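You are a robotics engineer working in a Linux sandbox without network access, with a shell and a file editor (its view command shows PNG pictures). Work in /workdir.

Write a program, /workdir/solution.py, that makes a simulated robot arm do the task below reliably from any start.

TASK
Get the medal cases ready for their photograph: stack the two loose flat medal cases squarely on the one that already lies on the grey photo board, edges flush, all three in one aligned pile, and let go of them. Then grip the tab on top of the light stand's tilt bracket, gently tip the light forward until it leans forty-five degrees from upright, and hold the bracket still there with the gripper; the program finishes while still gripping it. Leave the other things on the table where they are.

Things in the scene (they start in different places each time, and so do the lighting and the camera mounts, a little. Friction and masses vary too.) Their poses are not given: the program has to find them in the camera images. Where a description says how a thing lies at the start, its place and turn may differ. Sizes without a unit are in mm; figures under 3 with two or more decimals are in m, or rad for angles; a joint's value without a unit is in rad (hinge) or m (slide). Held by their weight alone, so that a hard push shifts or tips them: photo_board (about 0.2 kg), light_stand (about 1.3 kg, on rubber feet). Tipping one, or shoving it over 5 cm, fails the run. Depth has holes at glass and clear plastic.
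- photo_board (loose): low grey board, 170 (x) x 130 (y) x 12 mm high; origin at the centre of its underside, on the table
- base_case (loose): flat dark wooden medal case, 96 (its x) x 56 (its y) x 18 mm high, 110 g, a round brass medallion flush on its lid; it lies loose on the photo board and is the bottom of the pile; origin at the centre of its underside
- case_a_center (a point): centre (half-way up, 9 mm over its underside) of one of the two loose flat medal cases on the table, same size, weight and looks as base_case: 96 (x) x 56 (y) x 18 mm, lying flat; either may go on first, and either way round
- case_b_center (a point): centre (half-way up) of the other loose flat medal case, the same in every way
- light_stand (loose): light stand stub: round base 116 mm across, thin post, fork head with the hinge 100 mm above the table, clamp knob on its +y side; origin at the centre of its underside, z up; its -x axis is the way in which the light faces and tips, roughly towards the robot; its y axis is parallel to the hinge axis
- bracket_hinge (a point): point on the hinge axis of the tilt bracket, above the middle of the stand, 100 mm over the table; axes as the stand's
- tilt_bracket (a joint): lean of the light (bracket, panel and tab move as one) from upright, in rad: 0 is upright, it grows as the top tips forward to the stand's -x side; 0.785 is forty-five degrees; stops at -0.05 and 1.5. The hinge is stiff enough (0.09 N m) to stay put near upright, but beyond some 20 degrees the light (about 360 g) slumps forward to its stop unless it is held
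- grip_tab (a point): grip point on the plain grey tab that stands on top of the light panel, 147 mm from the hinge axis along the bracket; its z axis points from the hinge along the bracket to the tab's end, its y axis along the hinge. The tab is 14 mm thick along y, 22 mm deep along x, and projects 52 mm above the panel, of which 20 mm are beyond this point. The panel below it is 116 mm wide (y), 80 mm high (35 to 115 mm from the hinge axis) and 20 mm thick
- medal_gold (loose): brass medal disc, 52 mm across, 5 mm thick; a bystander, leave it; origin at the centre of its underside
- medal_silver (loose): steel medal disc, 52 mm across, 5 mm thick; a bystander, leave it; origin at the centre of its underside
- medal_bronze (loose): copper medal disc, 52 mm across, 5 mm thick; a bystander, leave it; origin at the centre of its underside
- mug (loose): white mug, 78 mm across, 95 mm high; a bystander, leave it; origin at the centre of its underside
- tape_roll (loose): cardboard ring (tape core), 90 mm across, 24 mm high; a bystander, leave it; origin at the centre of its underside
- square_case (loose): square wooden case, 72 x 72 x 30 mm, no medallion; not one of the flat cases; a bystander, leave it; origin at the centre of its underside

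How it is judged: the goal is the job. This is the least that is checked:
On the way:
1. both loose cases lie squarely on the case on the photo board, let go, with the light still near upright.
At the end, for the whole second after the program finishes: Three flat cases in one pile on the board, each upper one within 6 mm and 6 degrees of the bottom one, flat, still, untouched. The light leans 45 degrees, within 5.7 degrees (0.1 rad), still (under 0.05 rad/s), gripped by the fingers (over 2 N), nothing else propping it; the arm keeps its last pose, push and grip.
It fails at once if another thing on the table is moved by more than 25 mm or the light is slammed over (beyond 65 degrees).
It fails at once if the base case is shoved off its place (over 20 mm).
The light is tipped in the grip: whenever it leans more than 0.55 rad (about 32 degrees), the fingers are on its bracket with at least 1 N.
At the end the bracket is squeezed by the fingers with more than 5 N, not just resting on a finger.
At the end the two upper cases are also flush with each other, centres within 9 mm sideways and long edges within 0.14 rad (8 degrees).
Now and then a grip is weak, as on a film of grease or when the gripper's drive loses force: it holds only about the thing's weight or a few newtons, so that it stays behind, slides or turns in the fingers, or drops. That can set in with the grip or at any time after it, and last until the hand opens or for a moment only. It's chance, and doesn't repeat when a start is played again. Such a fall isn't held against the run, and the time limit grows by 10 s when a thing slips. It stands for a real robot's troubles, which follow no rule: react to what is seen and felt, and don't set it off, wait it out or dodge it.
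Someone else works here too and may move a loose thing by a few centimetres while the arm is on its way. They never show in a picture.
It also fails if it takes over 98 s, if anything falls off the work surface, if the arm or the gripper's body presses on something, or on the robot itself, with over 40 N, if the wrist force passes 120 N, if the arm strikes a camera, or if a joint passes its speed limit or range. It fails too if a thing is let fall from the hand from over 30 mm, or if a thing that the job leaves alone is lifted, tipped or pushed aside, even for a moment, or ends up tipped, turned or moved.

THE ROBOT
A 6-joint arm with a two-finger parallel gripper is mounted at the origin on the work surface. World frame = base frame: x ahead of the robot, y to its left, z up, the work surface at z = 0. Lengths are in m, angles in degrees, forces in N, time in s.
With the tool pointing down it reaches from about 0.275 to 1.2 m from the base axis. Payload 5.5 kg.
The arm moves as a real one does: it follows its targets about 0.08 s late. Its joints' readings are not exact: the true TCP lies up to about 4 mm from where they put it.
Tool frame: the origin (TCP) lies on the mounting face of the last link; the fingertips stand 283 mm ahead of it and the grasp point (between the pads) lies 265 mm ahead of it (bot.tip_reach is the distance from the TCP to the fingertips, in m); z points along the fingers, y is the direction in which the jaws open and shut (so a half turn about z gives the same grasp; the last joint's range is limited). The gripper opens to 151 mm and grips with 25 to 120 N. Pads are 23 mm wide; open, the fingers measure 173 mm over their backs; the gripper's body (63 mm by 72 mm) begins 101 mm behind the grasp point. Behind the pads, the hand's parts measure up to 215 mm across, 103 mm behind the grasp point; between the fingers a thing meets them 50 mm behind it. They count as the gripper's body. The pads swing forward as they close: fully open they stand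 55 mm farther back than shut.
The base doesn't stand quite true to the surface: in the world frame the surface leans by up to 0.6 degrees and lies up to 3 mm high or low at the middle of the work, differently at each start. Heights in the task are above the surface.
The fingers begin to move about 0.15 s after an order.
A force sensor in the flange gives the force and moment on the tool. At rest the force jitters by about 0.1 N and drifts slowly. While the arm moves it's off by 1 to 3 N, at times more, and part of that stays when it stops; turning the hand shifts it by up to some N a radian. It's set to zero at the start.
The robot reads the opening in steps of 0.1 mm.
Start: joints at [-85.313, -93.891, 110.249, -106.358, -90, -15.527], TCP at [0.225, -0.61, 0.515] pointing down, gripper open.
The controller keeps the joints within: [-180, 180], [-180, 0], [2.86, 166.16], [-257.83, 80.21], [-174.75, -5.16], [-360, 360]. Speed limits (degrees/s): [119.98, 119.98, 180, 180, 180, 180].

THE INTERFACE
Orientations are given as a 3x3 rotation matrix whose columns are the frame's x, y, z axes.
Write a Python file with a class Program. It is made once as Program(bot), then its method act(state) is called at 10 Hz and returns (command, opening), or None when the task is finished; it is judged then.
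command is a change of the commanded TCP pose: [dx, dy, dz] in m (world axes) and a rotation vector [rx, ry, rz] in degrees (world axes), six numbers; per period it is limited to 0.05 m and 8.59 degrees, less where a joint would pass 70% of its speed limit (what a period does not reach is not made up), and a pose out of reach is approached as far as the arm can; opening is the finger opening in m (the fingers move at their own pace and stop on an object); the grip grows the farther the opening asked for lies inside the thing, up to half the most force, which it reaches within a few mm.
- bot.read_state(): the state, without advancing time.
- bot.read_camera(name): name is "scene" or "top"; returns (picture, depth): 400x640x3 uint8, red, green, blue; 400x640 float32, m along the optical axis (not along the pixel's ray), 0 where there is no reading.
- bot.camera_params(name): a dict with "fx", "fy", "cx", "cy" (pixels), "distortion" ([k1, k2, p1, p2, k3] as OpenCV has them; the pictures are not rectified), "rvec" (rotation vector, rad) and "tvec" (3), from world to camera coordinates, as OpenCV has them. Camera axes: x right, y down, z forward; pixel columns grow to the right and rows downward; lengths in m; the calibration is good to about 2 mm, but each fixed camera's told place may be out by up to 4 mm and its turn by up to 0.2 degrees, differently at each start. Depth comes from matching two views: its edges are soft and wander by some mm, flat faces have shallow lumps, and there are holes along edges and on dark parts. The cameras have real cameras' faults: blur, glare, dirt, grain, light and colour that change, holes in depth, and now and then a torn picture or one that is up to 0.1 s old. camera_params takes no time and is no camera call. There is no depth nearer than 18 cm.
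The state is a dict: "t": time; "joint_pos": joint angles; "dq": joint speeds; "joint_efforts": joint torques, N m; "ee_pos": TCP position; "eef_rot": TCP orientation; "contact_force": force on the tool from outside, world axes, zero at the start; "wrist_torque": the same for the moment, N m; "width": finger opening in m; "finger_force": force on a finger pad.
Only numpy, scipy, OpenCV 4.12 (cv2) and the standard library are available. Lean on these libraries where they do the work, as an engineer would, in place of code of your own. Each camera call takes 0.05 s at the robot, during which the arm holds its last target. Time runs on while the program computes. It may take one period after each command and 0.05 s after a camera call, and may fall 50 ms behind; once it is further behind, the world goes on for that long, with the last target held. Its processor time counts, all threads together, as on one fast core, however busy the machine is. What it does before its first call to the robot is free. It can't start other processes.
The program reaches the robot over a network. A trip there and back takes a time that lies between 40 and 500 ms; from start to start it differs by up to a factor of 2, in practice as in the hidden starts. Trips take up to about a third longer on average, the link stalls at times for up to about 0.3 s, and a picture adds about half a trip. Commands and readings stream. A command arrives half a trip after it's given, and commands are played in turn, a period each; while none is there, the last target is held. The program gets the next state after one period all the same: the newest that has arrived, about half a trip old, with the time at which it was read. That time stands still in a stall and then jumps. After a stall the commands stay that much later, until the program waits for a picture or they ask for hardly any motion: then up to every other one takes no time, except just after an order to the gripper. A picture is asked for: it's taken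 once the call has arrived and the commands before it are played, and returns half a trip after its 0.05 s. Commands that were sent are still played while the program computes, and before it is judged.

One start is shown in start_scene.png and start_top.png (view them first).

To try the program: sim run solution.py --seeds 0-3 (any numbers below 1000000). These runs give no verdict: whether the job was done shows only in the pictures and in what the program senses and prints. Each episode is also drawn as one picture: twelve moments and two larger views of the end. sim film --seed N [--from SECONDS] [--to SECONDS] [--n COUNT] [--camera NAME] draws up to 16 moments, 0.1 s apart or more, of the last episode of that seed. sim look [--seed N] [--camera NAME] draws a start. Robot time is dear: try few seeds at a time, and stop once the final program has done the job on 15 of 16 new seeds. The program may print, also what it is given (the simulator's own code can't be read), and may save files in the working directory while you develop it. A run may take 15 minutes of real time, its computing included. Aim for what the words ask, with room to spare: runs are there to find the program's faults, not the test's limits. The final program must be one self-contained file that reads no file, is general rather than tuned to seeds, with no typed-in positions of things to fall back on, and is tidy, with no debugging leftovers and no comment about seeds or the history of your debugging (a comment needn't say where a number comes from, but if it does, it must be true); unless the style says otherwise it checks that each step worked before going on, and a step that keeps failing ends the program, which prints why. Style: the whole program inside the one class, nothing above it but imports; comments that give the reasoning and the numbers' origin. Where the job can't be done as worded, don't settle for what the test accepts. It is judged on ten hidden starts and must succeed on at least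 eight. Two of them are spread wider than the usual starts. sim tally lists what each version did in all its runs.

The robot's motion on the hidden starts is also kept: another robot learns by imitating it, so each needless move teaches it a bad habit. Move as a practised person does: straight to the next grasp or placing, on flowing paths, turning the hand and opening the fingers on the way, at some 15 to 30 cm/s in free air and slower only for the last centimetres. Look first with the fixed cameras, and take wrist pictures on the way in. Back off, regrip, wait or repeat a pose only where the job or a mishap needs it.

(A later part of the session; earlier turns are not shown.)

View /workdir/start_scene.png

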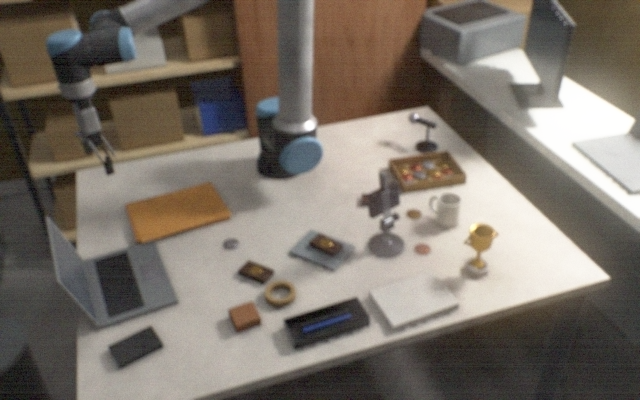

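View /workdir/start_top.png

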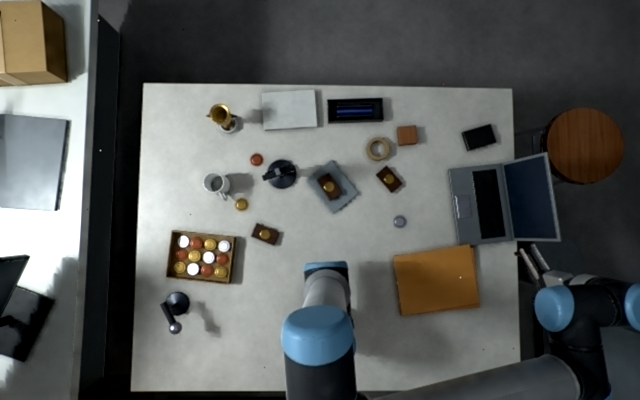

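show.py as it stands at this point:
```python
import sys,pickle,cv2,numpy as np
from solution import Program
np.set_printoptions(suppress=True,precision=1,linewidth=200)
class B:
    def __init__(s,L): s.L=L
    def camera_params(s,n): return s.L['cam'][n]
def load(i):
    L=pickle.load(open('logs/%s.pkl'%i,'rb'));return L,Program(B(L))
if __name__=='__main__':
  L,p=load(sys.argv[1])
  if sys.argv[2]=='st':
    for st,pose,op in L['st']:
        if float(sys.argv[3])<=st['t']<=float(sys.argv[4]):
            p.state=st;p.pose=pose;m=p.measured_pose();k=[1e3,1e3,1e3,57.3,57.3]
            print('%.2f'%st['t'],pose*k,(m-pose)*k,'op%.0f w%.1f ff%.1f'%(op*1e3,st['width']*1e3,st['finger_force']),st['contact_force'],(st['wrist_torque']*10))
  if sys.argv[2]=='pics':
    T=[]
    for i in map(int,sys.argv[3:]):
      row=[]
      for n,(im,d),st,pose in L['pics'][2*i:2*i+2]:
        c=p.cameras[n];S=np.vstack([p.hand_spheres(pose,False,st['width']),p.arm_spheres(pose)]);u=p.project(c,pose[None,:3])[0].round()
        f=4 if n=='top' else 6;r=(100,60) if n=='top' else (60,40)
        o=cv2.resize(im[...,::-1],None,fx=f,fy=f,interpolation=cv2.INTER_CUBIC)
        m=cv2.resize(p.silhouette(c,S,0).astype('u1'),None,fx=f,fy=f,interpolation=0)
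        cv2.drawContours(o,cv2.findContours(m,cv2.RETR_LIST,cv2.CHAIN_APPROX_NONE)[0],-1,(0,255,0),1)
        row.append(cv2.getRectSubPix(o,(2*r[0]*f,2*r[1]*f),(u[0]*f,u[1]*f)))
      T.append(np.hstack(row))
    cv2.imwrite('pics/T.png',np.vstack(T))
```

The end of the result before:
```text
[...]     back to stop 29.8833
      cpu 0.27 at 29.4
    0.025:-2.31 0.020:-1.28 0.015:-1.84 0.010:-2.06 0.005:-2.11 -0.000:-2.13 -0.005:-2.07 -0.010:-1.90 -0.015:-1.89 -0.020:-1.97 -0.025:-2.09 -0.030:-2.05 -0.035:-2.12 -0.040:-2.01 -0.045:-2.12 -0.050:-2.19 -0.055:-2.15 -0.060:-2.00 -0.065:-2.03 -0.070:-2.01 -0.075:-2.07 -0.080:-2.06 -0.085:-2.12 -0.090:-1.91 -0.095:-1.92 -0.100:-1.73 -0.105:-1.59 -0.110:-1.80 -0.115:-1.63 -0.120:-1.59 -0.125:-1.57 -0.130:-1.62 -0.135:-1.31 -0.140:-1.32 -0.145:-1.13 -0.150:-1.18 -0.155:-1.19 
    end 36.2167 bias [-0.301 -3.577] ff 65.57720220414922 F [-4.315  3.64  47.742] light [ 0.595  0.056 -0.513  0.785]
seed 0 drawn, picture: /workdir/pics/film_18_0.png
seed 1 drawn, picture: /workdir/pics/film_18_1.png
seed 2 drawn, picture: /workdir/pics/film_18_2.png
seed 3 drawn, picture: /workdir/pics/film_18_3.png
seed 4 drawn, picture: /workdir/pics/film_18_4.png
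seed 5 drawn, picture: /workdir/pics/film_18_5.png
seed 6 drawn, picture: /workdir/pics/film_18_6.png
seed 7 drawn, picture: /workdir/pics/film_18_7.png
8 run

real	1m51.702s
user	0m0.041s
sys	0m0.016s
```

```bash
cd /workdir; ls logs; python3 show.py 79897 st 20 25.5;echo; python3 show.py 34166 st 21 25.3; echo; python3 show.py 24264 st 4.3 5.8
```

View /workdir/pics/film_18_3.png

```text
11211.pkl
24264.pkl
25064.pkl
34166.pkl
34385.pkl
48913.pkl
79897.pkl
93325.pkl
20.07 [ 618.8  161.9  304.7 -163.9  -23.8] [ -2.  -10.9   2.1  -0.6   0.1] op50 w49.9 ff0.0 [-0.  -2.2 -1.2] [  4.2 -12.9  -0. ]
20.64 [ 616.9  162.8  296.3 -162.7  -24. ] [ 2.9 -1.2 10.6 -1.8  0.3] op50 w49.9 ff0.0 [-0.6 -3.4 -0.7] [  3.  -12.3   0.5]
20.75 [ 616.4  163.   280.4 -162.4  -24. ] [ 3.1 -1.3 25.7 -1.9  0.3] op50 w49.9 ff0.0 [-0.6 -4.  -0.1] [  2.8 -12.6   0.6]
20.85 [ 616.4  163.   266.8 -162.4  -24. ] [ 2.  -0.8 35.  -1.1  0.2] op50 w49.9 ff0.0 [ 0.3 -3.7  0.9] [  2.9 -12.2   0.5]
20.95 [ 616.4  163.   259.6 -162.4  -24. ] [ 0.8 -0.1 31.3 -0.3  0.1] op50 w49.9 ff0.0 [ 0.8 -2.9  1.5] [  3.5 -11.7   0.3]
21.05 [ 616.4  163.   254.8 -162.4  -24. ] [ 0.1  0.1 21.2 -0.   0. ] op50 w49.9 ff0.0 [-0.9 -2.5 -1.3] [  3.7 -12.6   0.3]
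21.14 [ 616.4  163.   250.  -162.4  -24. ] [-0.1  0.  15.2 -0.  -0. ] op50 w49.9 ff0.0 [ 0.6 -2.6 -0.9] [  3.5 -13.1   0.4]
21.25 [ 616.4  163.   247.1 -162.4  -24. ] [-0.2  0.  11.2 -0.  -0. ] op50 w49.9 ff0.0 [-0.2 -2.8 -0.5] [  3.5 -12.6   0.3]
21.35 [ 616.4  163.   247.1 -162.4  -24. ] [-0.   0.   6.4 -0.  -0. ] op6 w49.9 ff0.0 [-0.2 -2.6 -0.7] [  3.3 -12.5   0.3]
21.45 [ 616.4  163.   247.1 -162.4  -24. ] [-0.1 -0.   2.2  0.  -0. ] op6 w49.9 ff0.0 [-0.3 -2.6 -0.4] [  3.6 -12.6   0.2]
21.54 [ 616.4  163.   247.1 -162.4  -24. ] [-0.1  0.   0.1  0.  -0. ] op6 w49.9 ff0.0 [-0.5 -2.9 -0.9] [  3.5 -12.8   0.4]
21.65 [ 616.4  163.   247.1 -162.4  -24. ] [-0.   0.  -0.1  0.  -0. ] op6 w43.6 ff0.0 [-0.1 -3.2 -0.6] [  3.4 -12.5   0.3]
21.75 [ 616.4  163.   247.1 -162.4  -24. ] [ 0.  0. -0.  0.  0.] op6 w27.7 ff0.0 [-0.1 -2.9 -0.2] [  3.5 -12.6   0.4]
21.85 [ 615.9  162.8  247.1 -162.4  -23.8] [ 0.5 -0.   0.1  0.  -0.2] op6 w12.8 ff53.5 [-1.9 -8.8 10.5] [-21.1   5.9   2.3]
21.95 [ 614.6  162.4  246.8 -162.4  -23.3] [ 2.   0.6  0.4 -0.  -0.7] op6 w11.9 ff60.7 [ 1.2 -3.1  0.9] [  2.2 -17.8   1.5]
22.05 [ 612.6  161.7  246.4 -162.4  -22.4] [ 4.   1.1  0.8 -0.  -1.5] op6 w11.9 ff60.7 [ 1.8 -2.8 -0.5] [  3.4 -20.    1.3]
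22.15 [ 609.9  160.9  245.7 -162.4  -21.3] [ 6.   1.8  1.3 -0.  -2.3] op6 w11.9 ff60.5 [ 2.  -3.  -1.6] [  4.6 -22.1   1.2]
22.24 [ 606.6  159.8  244.8 -162.4  -19.9] [ 8.   2.5  1.8 -0.  -3.2] op6 w11.9 ff60.3 [ 2.2 -2.1 -2.8] [  6.1 -24.8   0.8]
22.34 [ 602.8  158.6  243.7 -162.4  -18.3] [ 9.5  3.   2.3 -0.  -3.9] op6 w11.9 ff60.0 [ 2.  -1.  -4.5] [  7.1 -28.5   0.7]
22.45 [ 598.6  157.3  242.3 -162.4  -16.5] [10.6  3.4  2.9 -0.  -4.4] op6 w11.9 ff59.9 [ 2.5 -2.4 -5.4] [  6.6 -29.1   0.8]
22.55 [ 594.1  155.8  240.6 -162.4  -14.5] [11.6  3.7  3.6 -0.  -4.9] op6 w11.9 ff59.9 [ 3.3 -2.6 -5.8] [  6.2 -27.3   0.8]
22.65 [ 589.4  154.3  238.6 -162.4  -12.5] [12.4  4.   4.3 -0.  -5.3] op6 w11.9 ff59.8 [ 3.3 -2.1 -5.4] [  6.  -25.6   0.5]
22.74 [ 584.6  152.8  236.4 -162.4  -10.3] [13.2  4.3  5.2 -0.  -5.8] op6 w11.9 ff59.7 [ 3.3 -1.6 -7.3] [  5.3 -20.6   0.5]
22.85 [ 579.7  151.3  233.8 -162.4   -8.1] [13.   4.2  5.7 -0.  -5.9] op6 w11.9 ff59.8 [ 2.4 -2.3 -7.9] [  4.5 -18.    0.7]
22.95 [ 574.9  149.7  231.1 -162.4   -5.9] [12.9  4.2  6.3 -0.  -6.1] op6 w11.8 ff59.8 [ 1.9 -2.8 -6.6] [  3.2 -14.9   0.6]
23.04 [ 570.3  148.3  228.2 -162.4   -3.7] [13.1  4.3  7.1 -0.  -6.3] op6 w11.8 ff59.7 [ 2.8 -2.3 -8.1] [  1.9 -13.2   0.7]
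23.15 [ 565.8  146.9  225.2 -162.4   -1.6] [12.3  4.   7.3 -0.  -6.1] op6 w11.8 ff59.8 [ 2.6 -2.8 -8.3] [  0.8 -10.6   0.7]
23.25 [ 561.7  145.5  222.1 -162.4    0.5] [11.7  3.8  7.6 -0.  -5.9] op6 w11.8 ff59.6 [ 2.  -2.4 -7.7] [-0.8 -7.7  0. ]
23.35 [ 557.8  144.3  219.1 -162.4    2.5] [10.8  3.6  7.6 -0.  -5.7] op6 w11.8 ff59.8 [ 2.3 -3.3 -8.1] [-1.3 -4.7  0.4]
23.44 [ 554.4  143.2  216.2 -162.4    4.3] [10.2  3.4  7.8 -0.  -5.5] op6 w11.8 ff59.8 [ 2.2 -2.  -8.6] [-2.  -2.6  0.4]
23.55 [ 551.4  142.3  213.4 -162.4    5.9] [ 8.8  3.   7.1 -0.  -5. ] op6 w11.8 ff59.8 [ 2.3 -2.5 -7.7] [-2.9  0.   0.5]
23.63 [ 548.8  141.4  211.  -162.4    7.3] [ 8.1  2.8  7.  -0.  -4.8] op6 w11.8 ff59.8 [ 1.9 -2.6 -7.9] [-2.8  2.9  0.6]
23.75 [ 546.8  140.8  208.9 -162.4    8.4] [ 6.2  2.2  5.6 -0.  -3.8] op6 w11.8 ff59.8 [ 1.9 -2.7 -8.2] [-4.4  4.6  0.4]
23.84 [ 545.3  140.3  207.3 -162.4    9.3] [ 5.   1.8  4.8 -0.  -3.3] op6 w11.8 ff59.8 [ 1.6 -1.7 -7.9] [-5.   6.2  0.1]
23.94 [ 544.3  140.   206.3 -162.4    9.8] [ 3.4  1.3  3.4 -0.  -2.5] op6 w11.8 ff59.8 [ 1.7 -1.9 -7.7] [-5.6  7.9  0.2]
24.05 [ 544.   139.9  205.9 -162.4   10. ] [ 1.6  0.8  1.7 -0.  -1.5] op6 w11.8 ff59.8 [ 2.3 -2.3 -7.8] [-6.3  9.1  0.1]
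24.14 [ 544.   139.9  205.8 -162.4   10. ] [ 0.4  0.4  0.5 -0.  -0.8] op6 w11.8 ff59.8 [ 1.3 -2.5 -8.2] [-6.7  9.6  0.1]
24.24 [ 544.   139.9  205.8 -162.4   10. ] [-0.5  0.1 -0.5 -0.  -0.3] op6 w11.8 ff59.9 [ 1.4 -2.3 -7.7] [-6.7  9.8  0.1]
24.35 [ 544.   139.9  205.7 -162.4   10. ] [-0.7  0.  -0.8 -0.  -0.1] op6 w11.8 ff59.9 [ 1.6 -2.3 -7.7] [-6.3 10.   0.2]
24.45 [ 544.   139.9  205.7 -162.4   10. ] [-0.7  0.  -0.8  0.  -0.1] op6 w11.8 ff59.9 [ 1.4 -2.5 -7.5] [-5.8 10.2  0.3]
24.55 [ 544.   139.9  205.6 -162.4   10. ] [-0.7  0.  -0.8 -0.  -0.1] op6 w11.8 ff59.9 [ 1.3 -2.3 -7.5] [-5.9 10.2  0.2]
24.65 [ 544.   139.9  205.5 -162.4   10. ] [-0.7  0.  -0.7  0.  -0.1] op6 w11.8 ff59.9 [ 1.5 -2.2 -7.3] [-5.9 10.4  0.3]
24.74 [ 544.   139.9  205.5 -162.4   10. ] [-0.7  0.  -0.8  0.  -0.1] op6 w11.8 ff59.9 [ 1.2 -2.4 -7.1] [-5.8 10.5  0.4]
24.84 [ 544.   139.9  205.4 -162.4   10. ] [-0.7  0.  -0.7  0.  -0.1] op6 w11.8 ff60.0 [ 1.1 -2.1 -7.1] [-5.8 10.6  0.6]
24.94 [ 544.   139.9  205.4 -162.4   10. ] [-0.7  0.  -0.8  0.  -0.1] op6 w11.8 ff60.0 [ 1.1 -2.1 -7. ] [-5.4 11.   0.4]
25.43 [ 547.2  140.9  208.7 -162.4    8.2] [-3.8 -1.  -4.1  0.   1.7] op6 w11.8 ff60.0 [ 0.8 -2.1 -6.7] [-5.3 10.9  0.5]

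21.05 [ 533.   120.9  245.6 -176.9  -31.5] [-0.1  0.   1.4  0.  -0. ] op6 w49.9 ff0.0 [-6.7  3.3  2.8] [  0.9 -16.8  -0.4]
21.15 [ 533.   120.9  245.6 -176.9  -31.5] [-0.1 -0.  -0.  -0.  -0. ] op6 w49.9 ff0.0 [-6.7  3.2  2.4] [  0.7 -16.8  -0.3]
21.25 [ 533.   120.9  245.6 -176.9  -31.5] [-0.  0. -0.  0. -0.] op6 w39.7 ff0.0 [-6.5  3.2  2.7] [  0.9 -16.6  -0.2]
21.35 [ 533.   120.9  245.6 -176.9  -31.5] [-0. -0. -0.  0. -0.] op6 w23.7 ff1.3 [-7.7 -1.3  5.7] [-11.8  -9.8   6.8]
21.45 [ 532.6  120.9  245.6 -176.9  -31.3] [ 0.7 -0.5  0.5  0.  -0.1] op6 w11.9 ff59.6 [-5.8 -2.2  7.1] [-24.  -15.2   9.9]
21.55 [ 531.4  120.8  245.6 -176.9  -30.9] [ 2.  -0.4  0.5  0.  -0.6] op6 w11.9 ff60.0 [-5.6 -2.2  8.8] [-24.4 -11.1  10.5]
21.64 [ 529.4  120.7  245.5 -176.9  -30.1] [ 3.8 -0.3  0.6  0.  -1.3] op6 w11.9 ff60.1 [-5.3 -2.2  9.1] [-24.5 -10.5  10.4]
21.75 [ 526.7  120.5  245.3 -176.9  -29. ] [ 5.6 -0.2  0.7  0.  -2. ] op6 w11.9 ff60.1 [-5.4 -2.3  8.7] [-23.7 -10.7  10. ]
21.85 [ 523.5  120.3  244.9 -176.9  -27.8] [ 7.3 -0.2  0.9  0.  -2.6] op6 w11.9 ff60.0 [-5.1 -2.3  8.3] [-23.7 -12.1   9.8]
21.95 [ 519.7  120.1  244.4 -176.9  -26.3] [ 8.7 -0.1  1.2  0.  -3.2] op6 w11.9 ff59.6 [-5.3 -1.8  5.7] [-22.9 -15.    9.1]
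22.05 [ 515.4  119.8  243.7 -176.9  -24.6] [10.   0.   1.6  0.  -3.8] op6 w11.9 ff59.5 [-5.1 -2.3  5.2] [-23.  -15.6   8.3]
22.14 [ 510.8  119.6  242.7 -176.9  -22.7] [11.4  0.1  2.1  0.  -4.4] op6 w11.9 ff59.5 [-5.4 -1.3  4.2] [-23.2 -15.9   8. ]
22.25 [ 505.8  119.3  241.6 -176.9  -20.7] [12.   0.1  2.7  0.  -4.6] op6 w11.9 ff59.6 [-5.  -1.7  4.4] [-23.3 -15.8   7.2]
22.34 [ 500.6  119.   240.1 -176.9  -18.6] [13.2  0.2  3.3  0.  -5.1] op6 w11.9 ff59.6 [-6.6 -1.9  4.4] [-23.4 -15.7   6.7]
22.45 [ 495.3  118.7  238.5 -176.9  -16.5] [13.3  0.2  3.9 -0.  -5.2] op6 w11.9 ff59.6 [-6.3 -2.3  2.8] [-24.  -16.6   6. ]
22.55 [ 489.8  118.4  236.5 -176.9  -14.2] [14.   0.3  4.6 -0.  -5.6] op6 w11.9 ff59.8 [-6.5 -1.9  2.8] [-24.  -14.7   5.1]
22.65 [ 484.4  118.1  234.3 -176.9  -11.9] [14.3  0.3  5.3 -0.  -5.8] op6 w11.9 ff59.7 [-7.5 -2.5  3.3] [-24.  -14.2   4. ]
22.75 [ 479.   117.8  231.9 -176.9   -9.6] [14.2  0.3  5.9 -0.  -5.9] op6 w11.9 ff59.7 [-6.8 -2.2  1.9] [-24.4 -13.3   3.1]
22.85 [ 473.8  117.5  229.3 -176.9   -7.3] [14.   0.3  6.5 -0.  -5.9] op6 w11.9 ff59.7 [-7.  -1.4  1.6] [-24.5 -12.3   2.2]
22.95 [ 468.7  117.2  226.5 -176.9   -5.1] [13.7  0.2  7.  -0.  -5.8] op6 w11.9 ff59.7 [-7.3 -1.3  2.3] [-24.7 -11.2   0.9]
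23.04 [ 463.9  116.9  223.6 -176.9   -2.9] [13.5  0.2  7.6 -0.  -5.9] op6 w11.9 ff59.7 [-8.1 -1.8  0.4] [-24.9  -9.9   0.1]
23.15 [ 459.4  116.6  220.6 -176.9   -0.8] [12.4  0.2  7.6 -0.  -5.6] op6 w11.9 ff59.8 [-8.5 -2.2  0.1] [-25.1  -8.4  -1. ]
23.25 [ 455.2  116.4  217.7 -176.9    1.2] [11.6  0.2  7.7 -0.  -5.3] op6 w11.9 ff59.8 [-8.9 -2.   0.2] [-25.5  -7.1  -1.9]
23.35 [ 451.4  116.2  214.8 -176.9    3.1] [10.7  0.1  7.7 -0.  -5. ] op6 w11.9 ff59.7 [-10.   -2.3   0.2] [-25.5  -5.7  -3. ]
23.45 [ 448.1  116.   212.1 -176.9    4.8] [ 9.7  0.   7.4 -0.  -4.7] op6 w11.9 ff59.8 [-9.4 -1.5 -0.2] [-25.3  -4.4  -4.1]
23.55 [ 445.2  115.8  209.6 -176.9    6.3] [ 8.6 -0.   7.  -0.  -4.2] op6 w11.9 ff59.8 [-9.5 -2.  -0.6] [-25.5  -2.9  -5. ]
23.64 [ 442.7  115.7  207.4 -176.9    7.5] [ 7.7 -0.1  6.6 -0.  -3.9] op6 w11.9 ff59.8 [-10.2  -2.1  -1.2] [-25.7  -1.9  -5.7]
23.75 [ 440.8  115.5  205.6 -176.9    8.6] [ 6.1 -0.1  5.6 -0.  -3.2] op6 w11.9 ff59.8 [-9.9 -2.3 -1.2] [-25.3  -0.6  -6.6]
23.85 [ 439.4  115.4  204.2 -176.9    9.4] [ 4.9 -0.2  4.6 -0.  -2.6] op6 w11.9 ff59.8 [-9.7 -2.5 -1.3] [-25.5   0.4  -7.2]
23.95 [ 438.5  115.4  203.3 -176.9    9.8] [ 3.5 -0.3  3.4 -0.  -1.9] op6 w11.9 ff59.8 [-9.9 -1.3 -1.5] [-25.5   1.2  -7.6]
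24.05 [ 438.2  115.3  203.  -176.9   10. ] [ 2.1 -0.4  2.1 -0.  -1.1] op6 w11.9 ff59.8 [-10.2  -1.9  -1.5] [-25.6   1.7  -8.1]
24.15 [ 438.2  115.3  203.  -176.9   10. ] [ 0.9 -0.4  0.9 -0.  -0.5] op6 w11.9 ff59.9 [-10.4  -2.1  -1. ] [-25.2   2.1  -8.5]
24.25 [ 438.2  115.3  203.  -176.9   10. ] [ 0.2 -0.4  0.3 -0.  -0.1] op6 w11.9 ff59.9 [-10.2  -2.2  -0.9] [-25.1   2.3  -8.5]
24.35 [ 438.2  115.3  203.  -176.9   10. ] [ 0.1 -0.4  0.1 -0.  -0. ] op6 w11.9 ff59.9 [-10.2  -2.1  -1.1] [-24.7   2.3  -8.5]
24.45 [ 438.2  115.3  203.  -176.9   10. ] [ 0.1 -0.4  0.1 -0.   0. ] op6 w11.9 ff59.9 [-10.   -1.8  -1.8] [-24.4   2.   -8.4]
24.55 [ 438.2  115.2  203.  -176.9   10. ] [ 0.1 -0.4  0.1 -0.   0. ] op6 w11.9 ff59.8 [-9.9 -1.7 -2. ] [-23.9   2.2  -8.2]
24.65 [ 438.2  115.2  203.  -176.9   10. ] [ 0.1 -0.4  0.1 -0.   0. ] op6 w11.9 ff59.8 [-10.1  -1.6  -2. ] [-23.8   2.1  -8.4]
24.75 [ 438.2  115.2  203.  -176.9   10. ] [ 0.1 -0.5  0.1 -0.   0. ] op6 w11.9 ff59.9 [-10.   -1.6  -1.9] [-24.    2.4  -8.2]
24.85 [ 438.2  115.2  203.  -176.9   10. ] [ 0.1 -0.4  0.1 -0.   0. ] op6 w11.9 ff59.9 [-9.9 -1.9 -1.6] [-24.1   2.4  -8.4]
24.95 [ 438.2  115.2  203.  -176.9   10. ] [ 0.1 -0.5  0.1 -0.   0. ] op6 w11.9 ff59.9 [-10.2  -1.7  -1.6] [-24.    2.5  -8.3]

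4.32 [ 483.8 -315.7   28.   -58.8    0. ] [-0.1  0.  21.5 -0.   0. ] op84 w84.0 ff0.0 [-1.1  0.4 -0.2] [0.4 0.4 0. ]
4.42 [ 483.8 -315.7   23.3  -58.8    0. ] [-0.2  0.2 14.9 -0.   0. ] op84 w84.0 ff0.0 [ 0.2 -0.2 -0.2] [0.1 0.3 0. ]
4.52 [ 483.8 -315.7   20.5  -58.8    0. ] [-0.2  0.2 11.3 -0.   0. ] op84 w84.0 ff0.0 [-0.9  0.5  0.3] [-0.   0.1  0.1]
4.62 [ 483.8 -315.7   20.5  -58.8    0. ] [-0.1  0.   6.6 -0.   0. ] op48 w84.0 ff0.0 [-0.8  0.7  0. ] [0.1 0.1 0. ]
4.71 [ 483.8 -315.7   20.5  -58.8    0. ] [-0.1  0.1  2.7 -0.   0. ] op48 w84.0 ff0.0 [-0.2  0.4  0.5] [0.1 0.  0.3]
4.81 [ 483.8 -315.7   20.5  -58.8    0. ] [-0.1  0.1  0.2 -0.   0. ] op48 w84.0 ff0.0 [-0.6  0.8  0.3] [ 0.1  0.  -0.1]
4.92 [ 483.8 -315.7   20.5  -58.8    0. ] [-0.   0.  -0.1 -0.   0. ] op48 w79.0 ff0.0 [-0.5  0.3  0.6] [-0.1 -0.1 -0. ]
5.01 [ 483.8 -315.7   20.5  -58.8    0. ] [-0. -0. -0. -0.  0.] op48 w64.4 ff0.0 [-0.5  0.4  0.5] [ 0. -0.  0.]
5.11 [ 483.8 -315.7   23.9  -58.8    0. ] [ 0.5 -0.6 -2.7  0.  -0.1] op48 w53.1 ff62.2 [-1.4  2.3 10. ] [7.7 4.3 0.2]
5.21 [ 483.8 -315.7   33.7  -58.8    0. ] [  0.5  -0.6 -12.5  -0.   -0.1] op48 w53.1 ff62.2 [-1.1  1.9 10.6] [4.3 2.9 0.1]
5.30 [ 483.8 -315.7   50.2  -58.8    0. ] [  0.2  -0.3 -28.8  -0.   -0. ] op48 w53.0 ff62.4 [-0.7  0.3 -1.9] [0.4 0.4 0.1]
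5.42 [ 483.8 -315.3   69.4  -58.8    0. ] [ -0.3  -0.2 -43.5  -0.    0. ] op48 w55.7 ff4.7 [-0.2  0.7 -1.8] [0.1 0.8 0.1]
5.51 [ 483.8 -315.3   69.4  -58.8    0. ] [ -0.3  -0.2 -33.8  -0.    0.1] op84 w48.3 ff0.0 [-0.8  1.3 -0.5] [0.2 0.2 0. ]
5.61 [ 483.8 -315.3   69.4  -58.8    0. ] [ -0.1  -0.2 -17.5  -0.    0. ] op84 w48.0 ff0.0 [ 0.   0.5 -2.5] [-0.1  0.3  0.2]
5.72 [ 483.8 -315.3   69.4  -58.8    0. ] [ 0.5 -0.6 -1.1  0.  -0.1] op84 w48.0 ff0.0 [-0.1 -0.2  2.4] [-0.6 -0.6  0. ]
```

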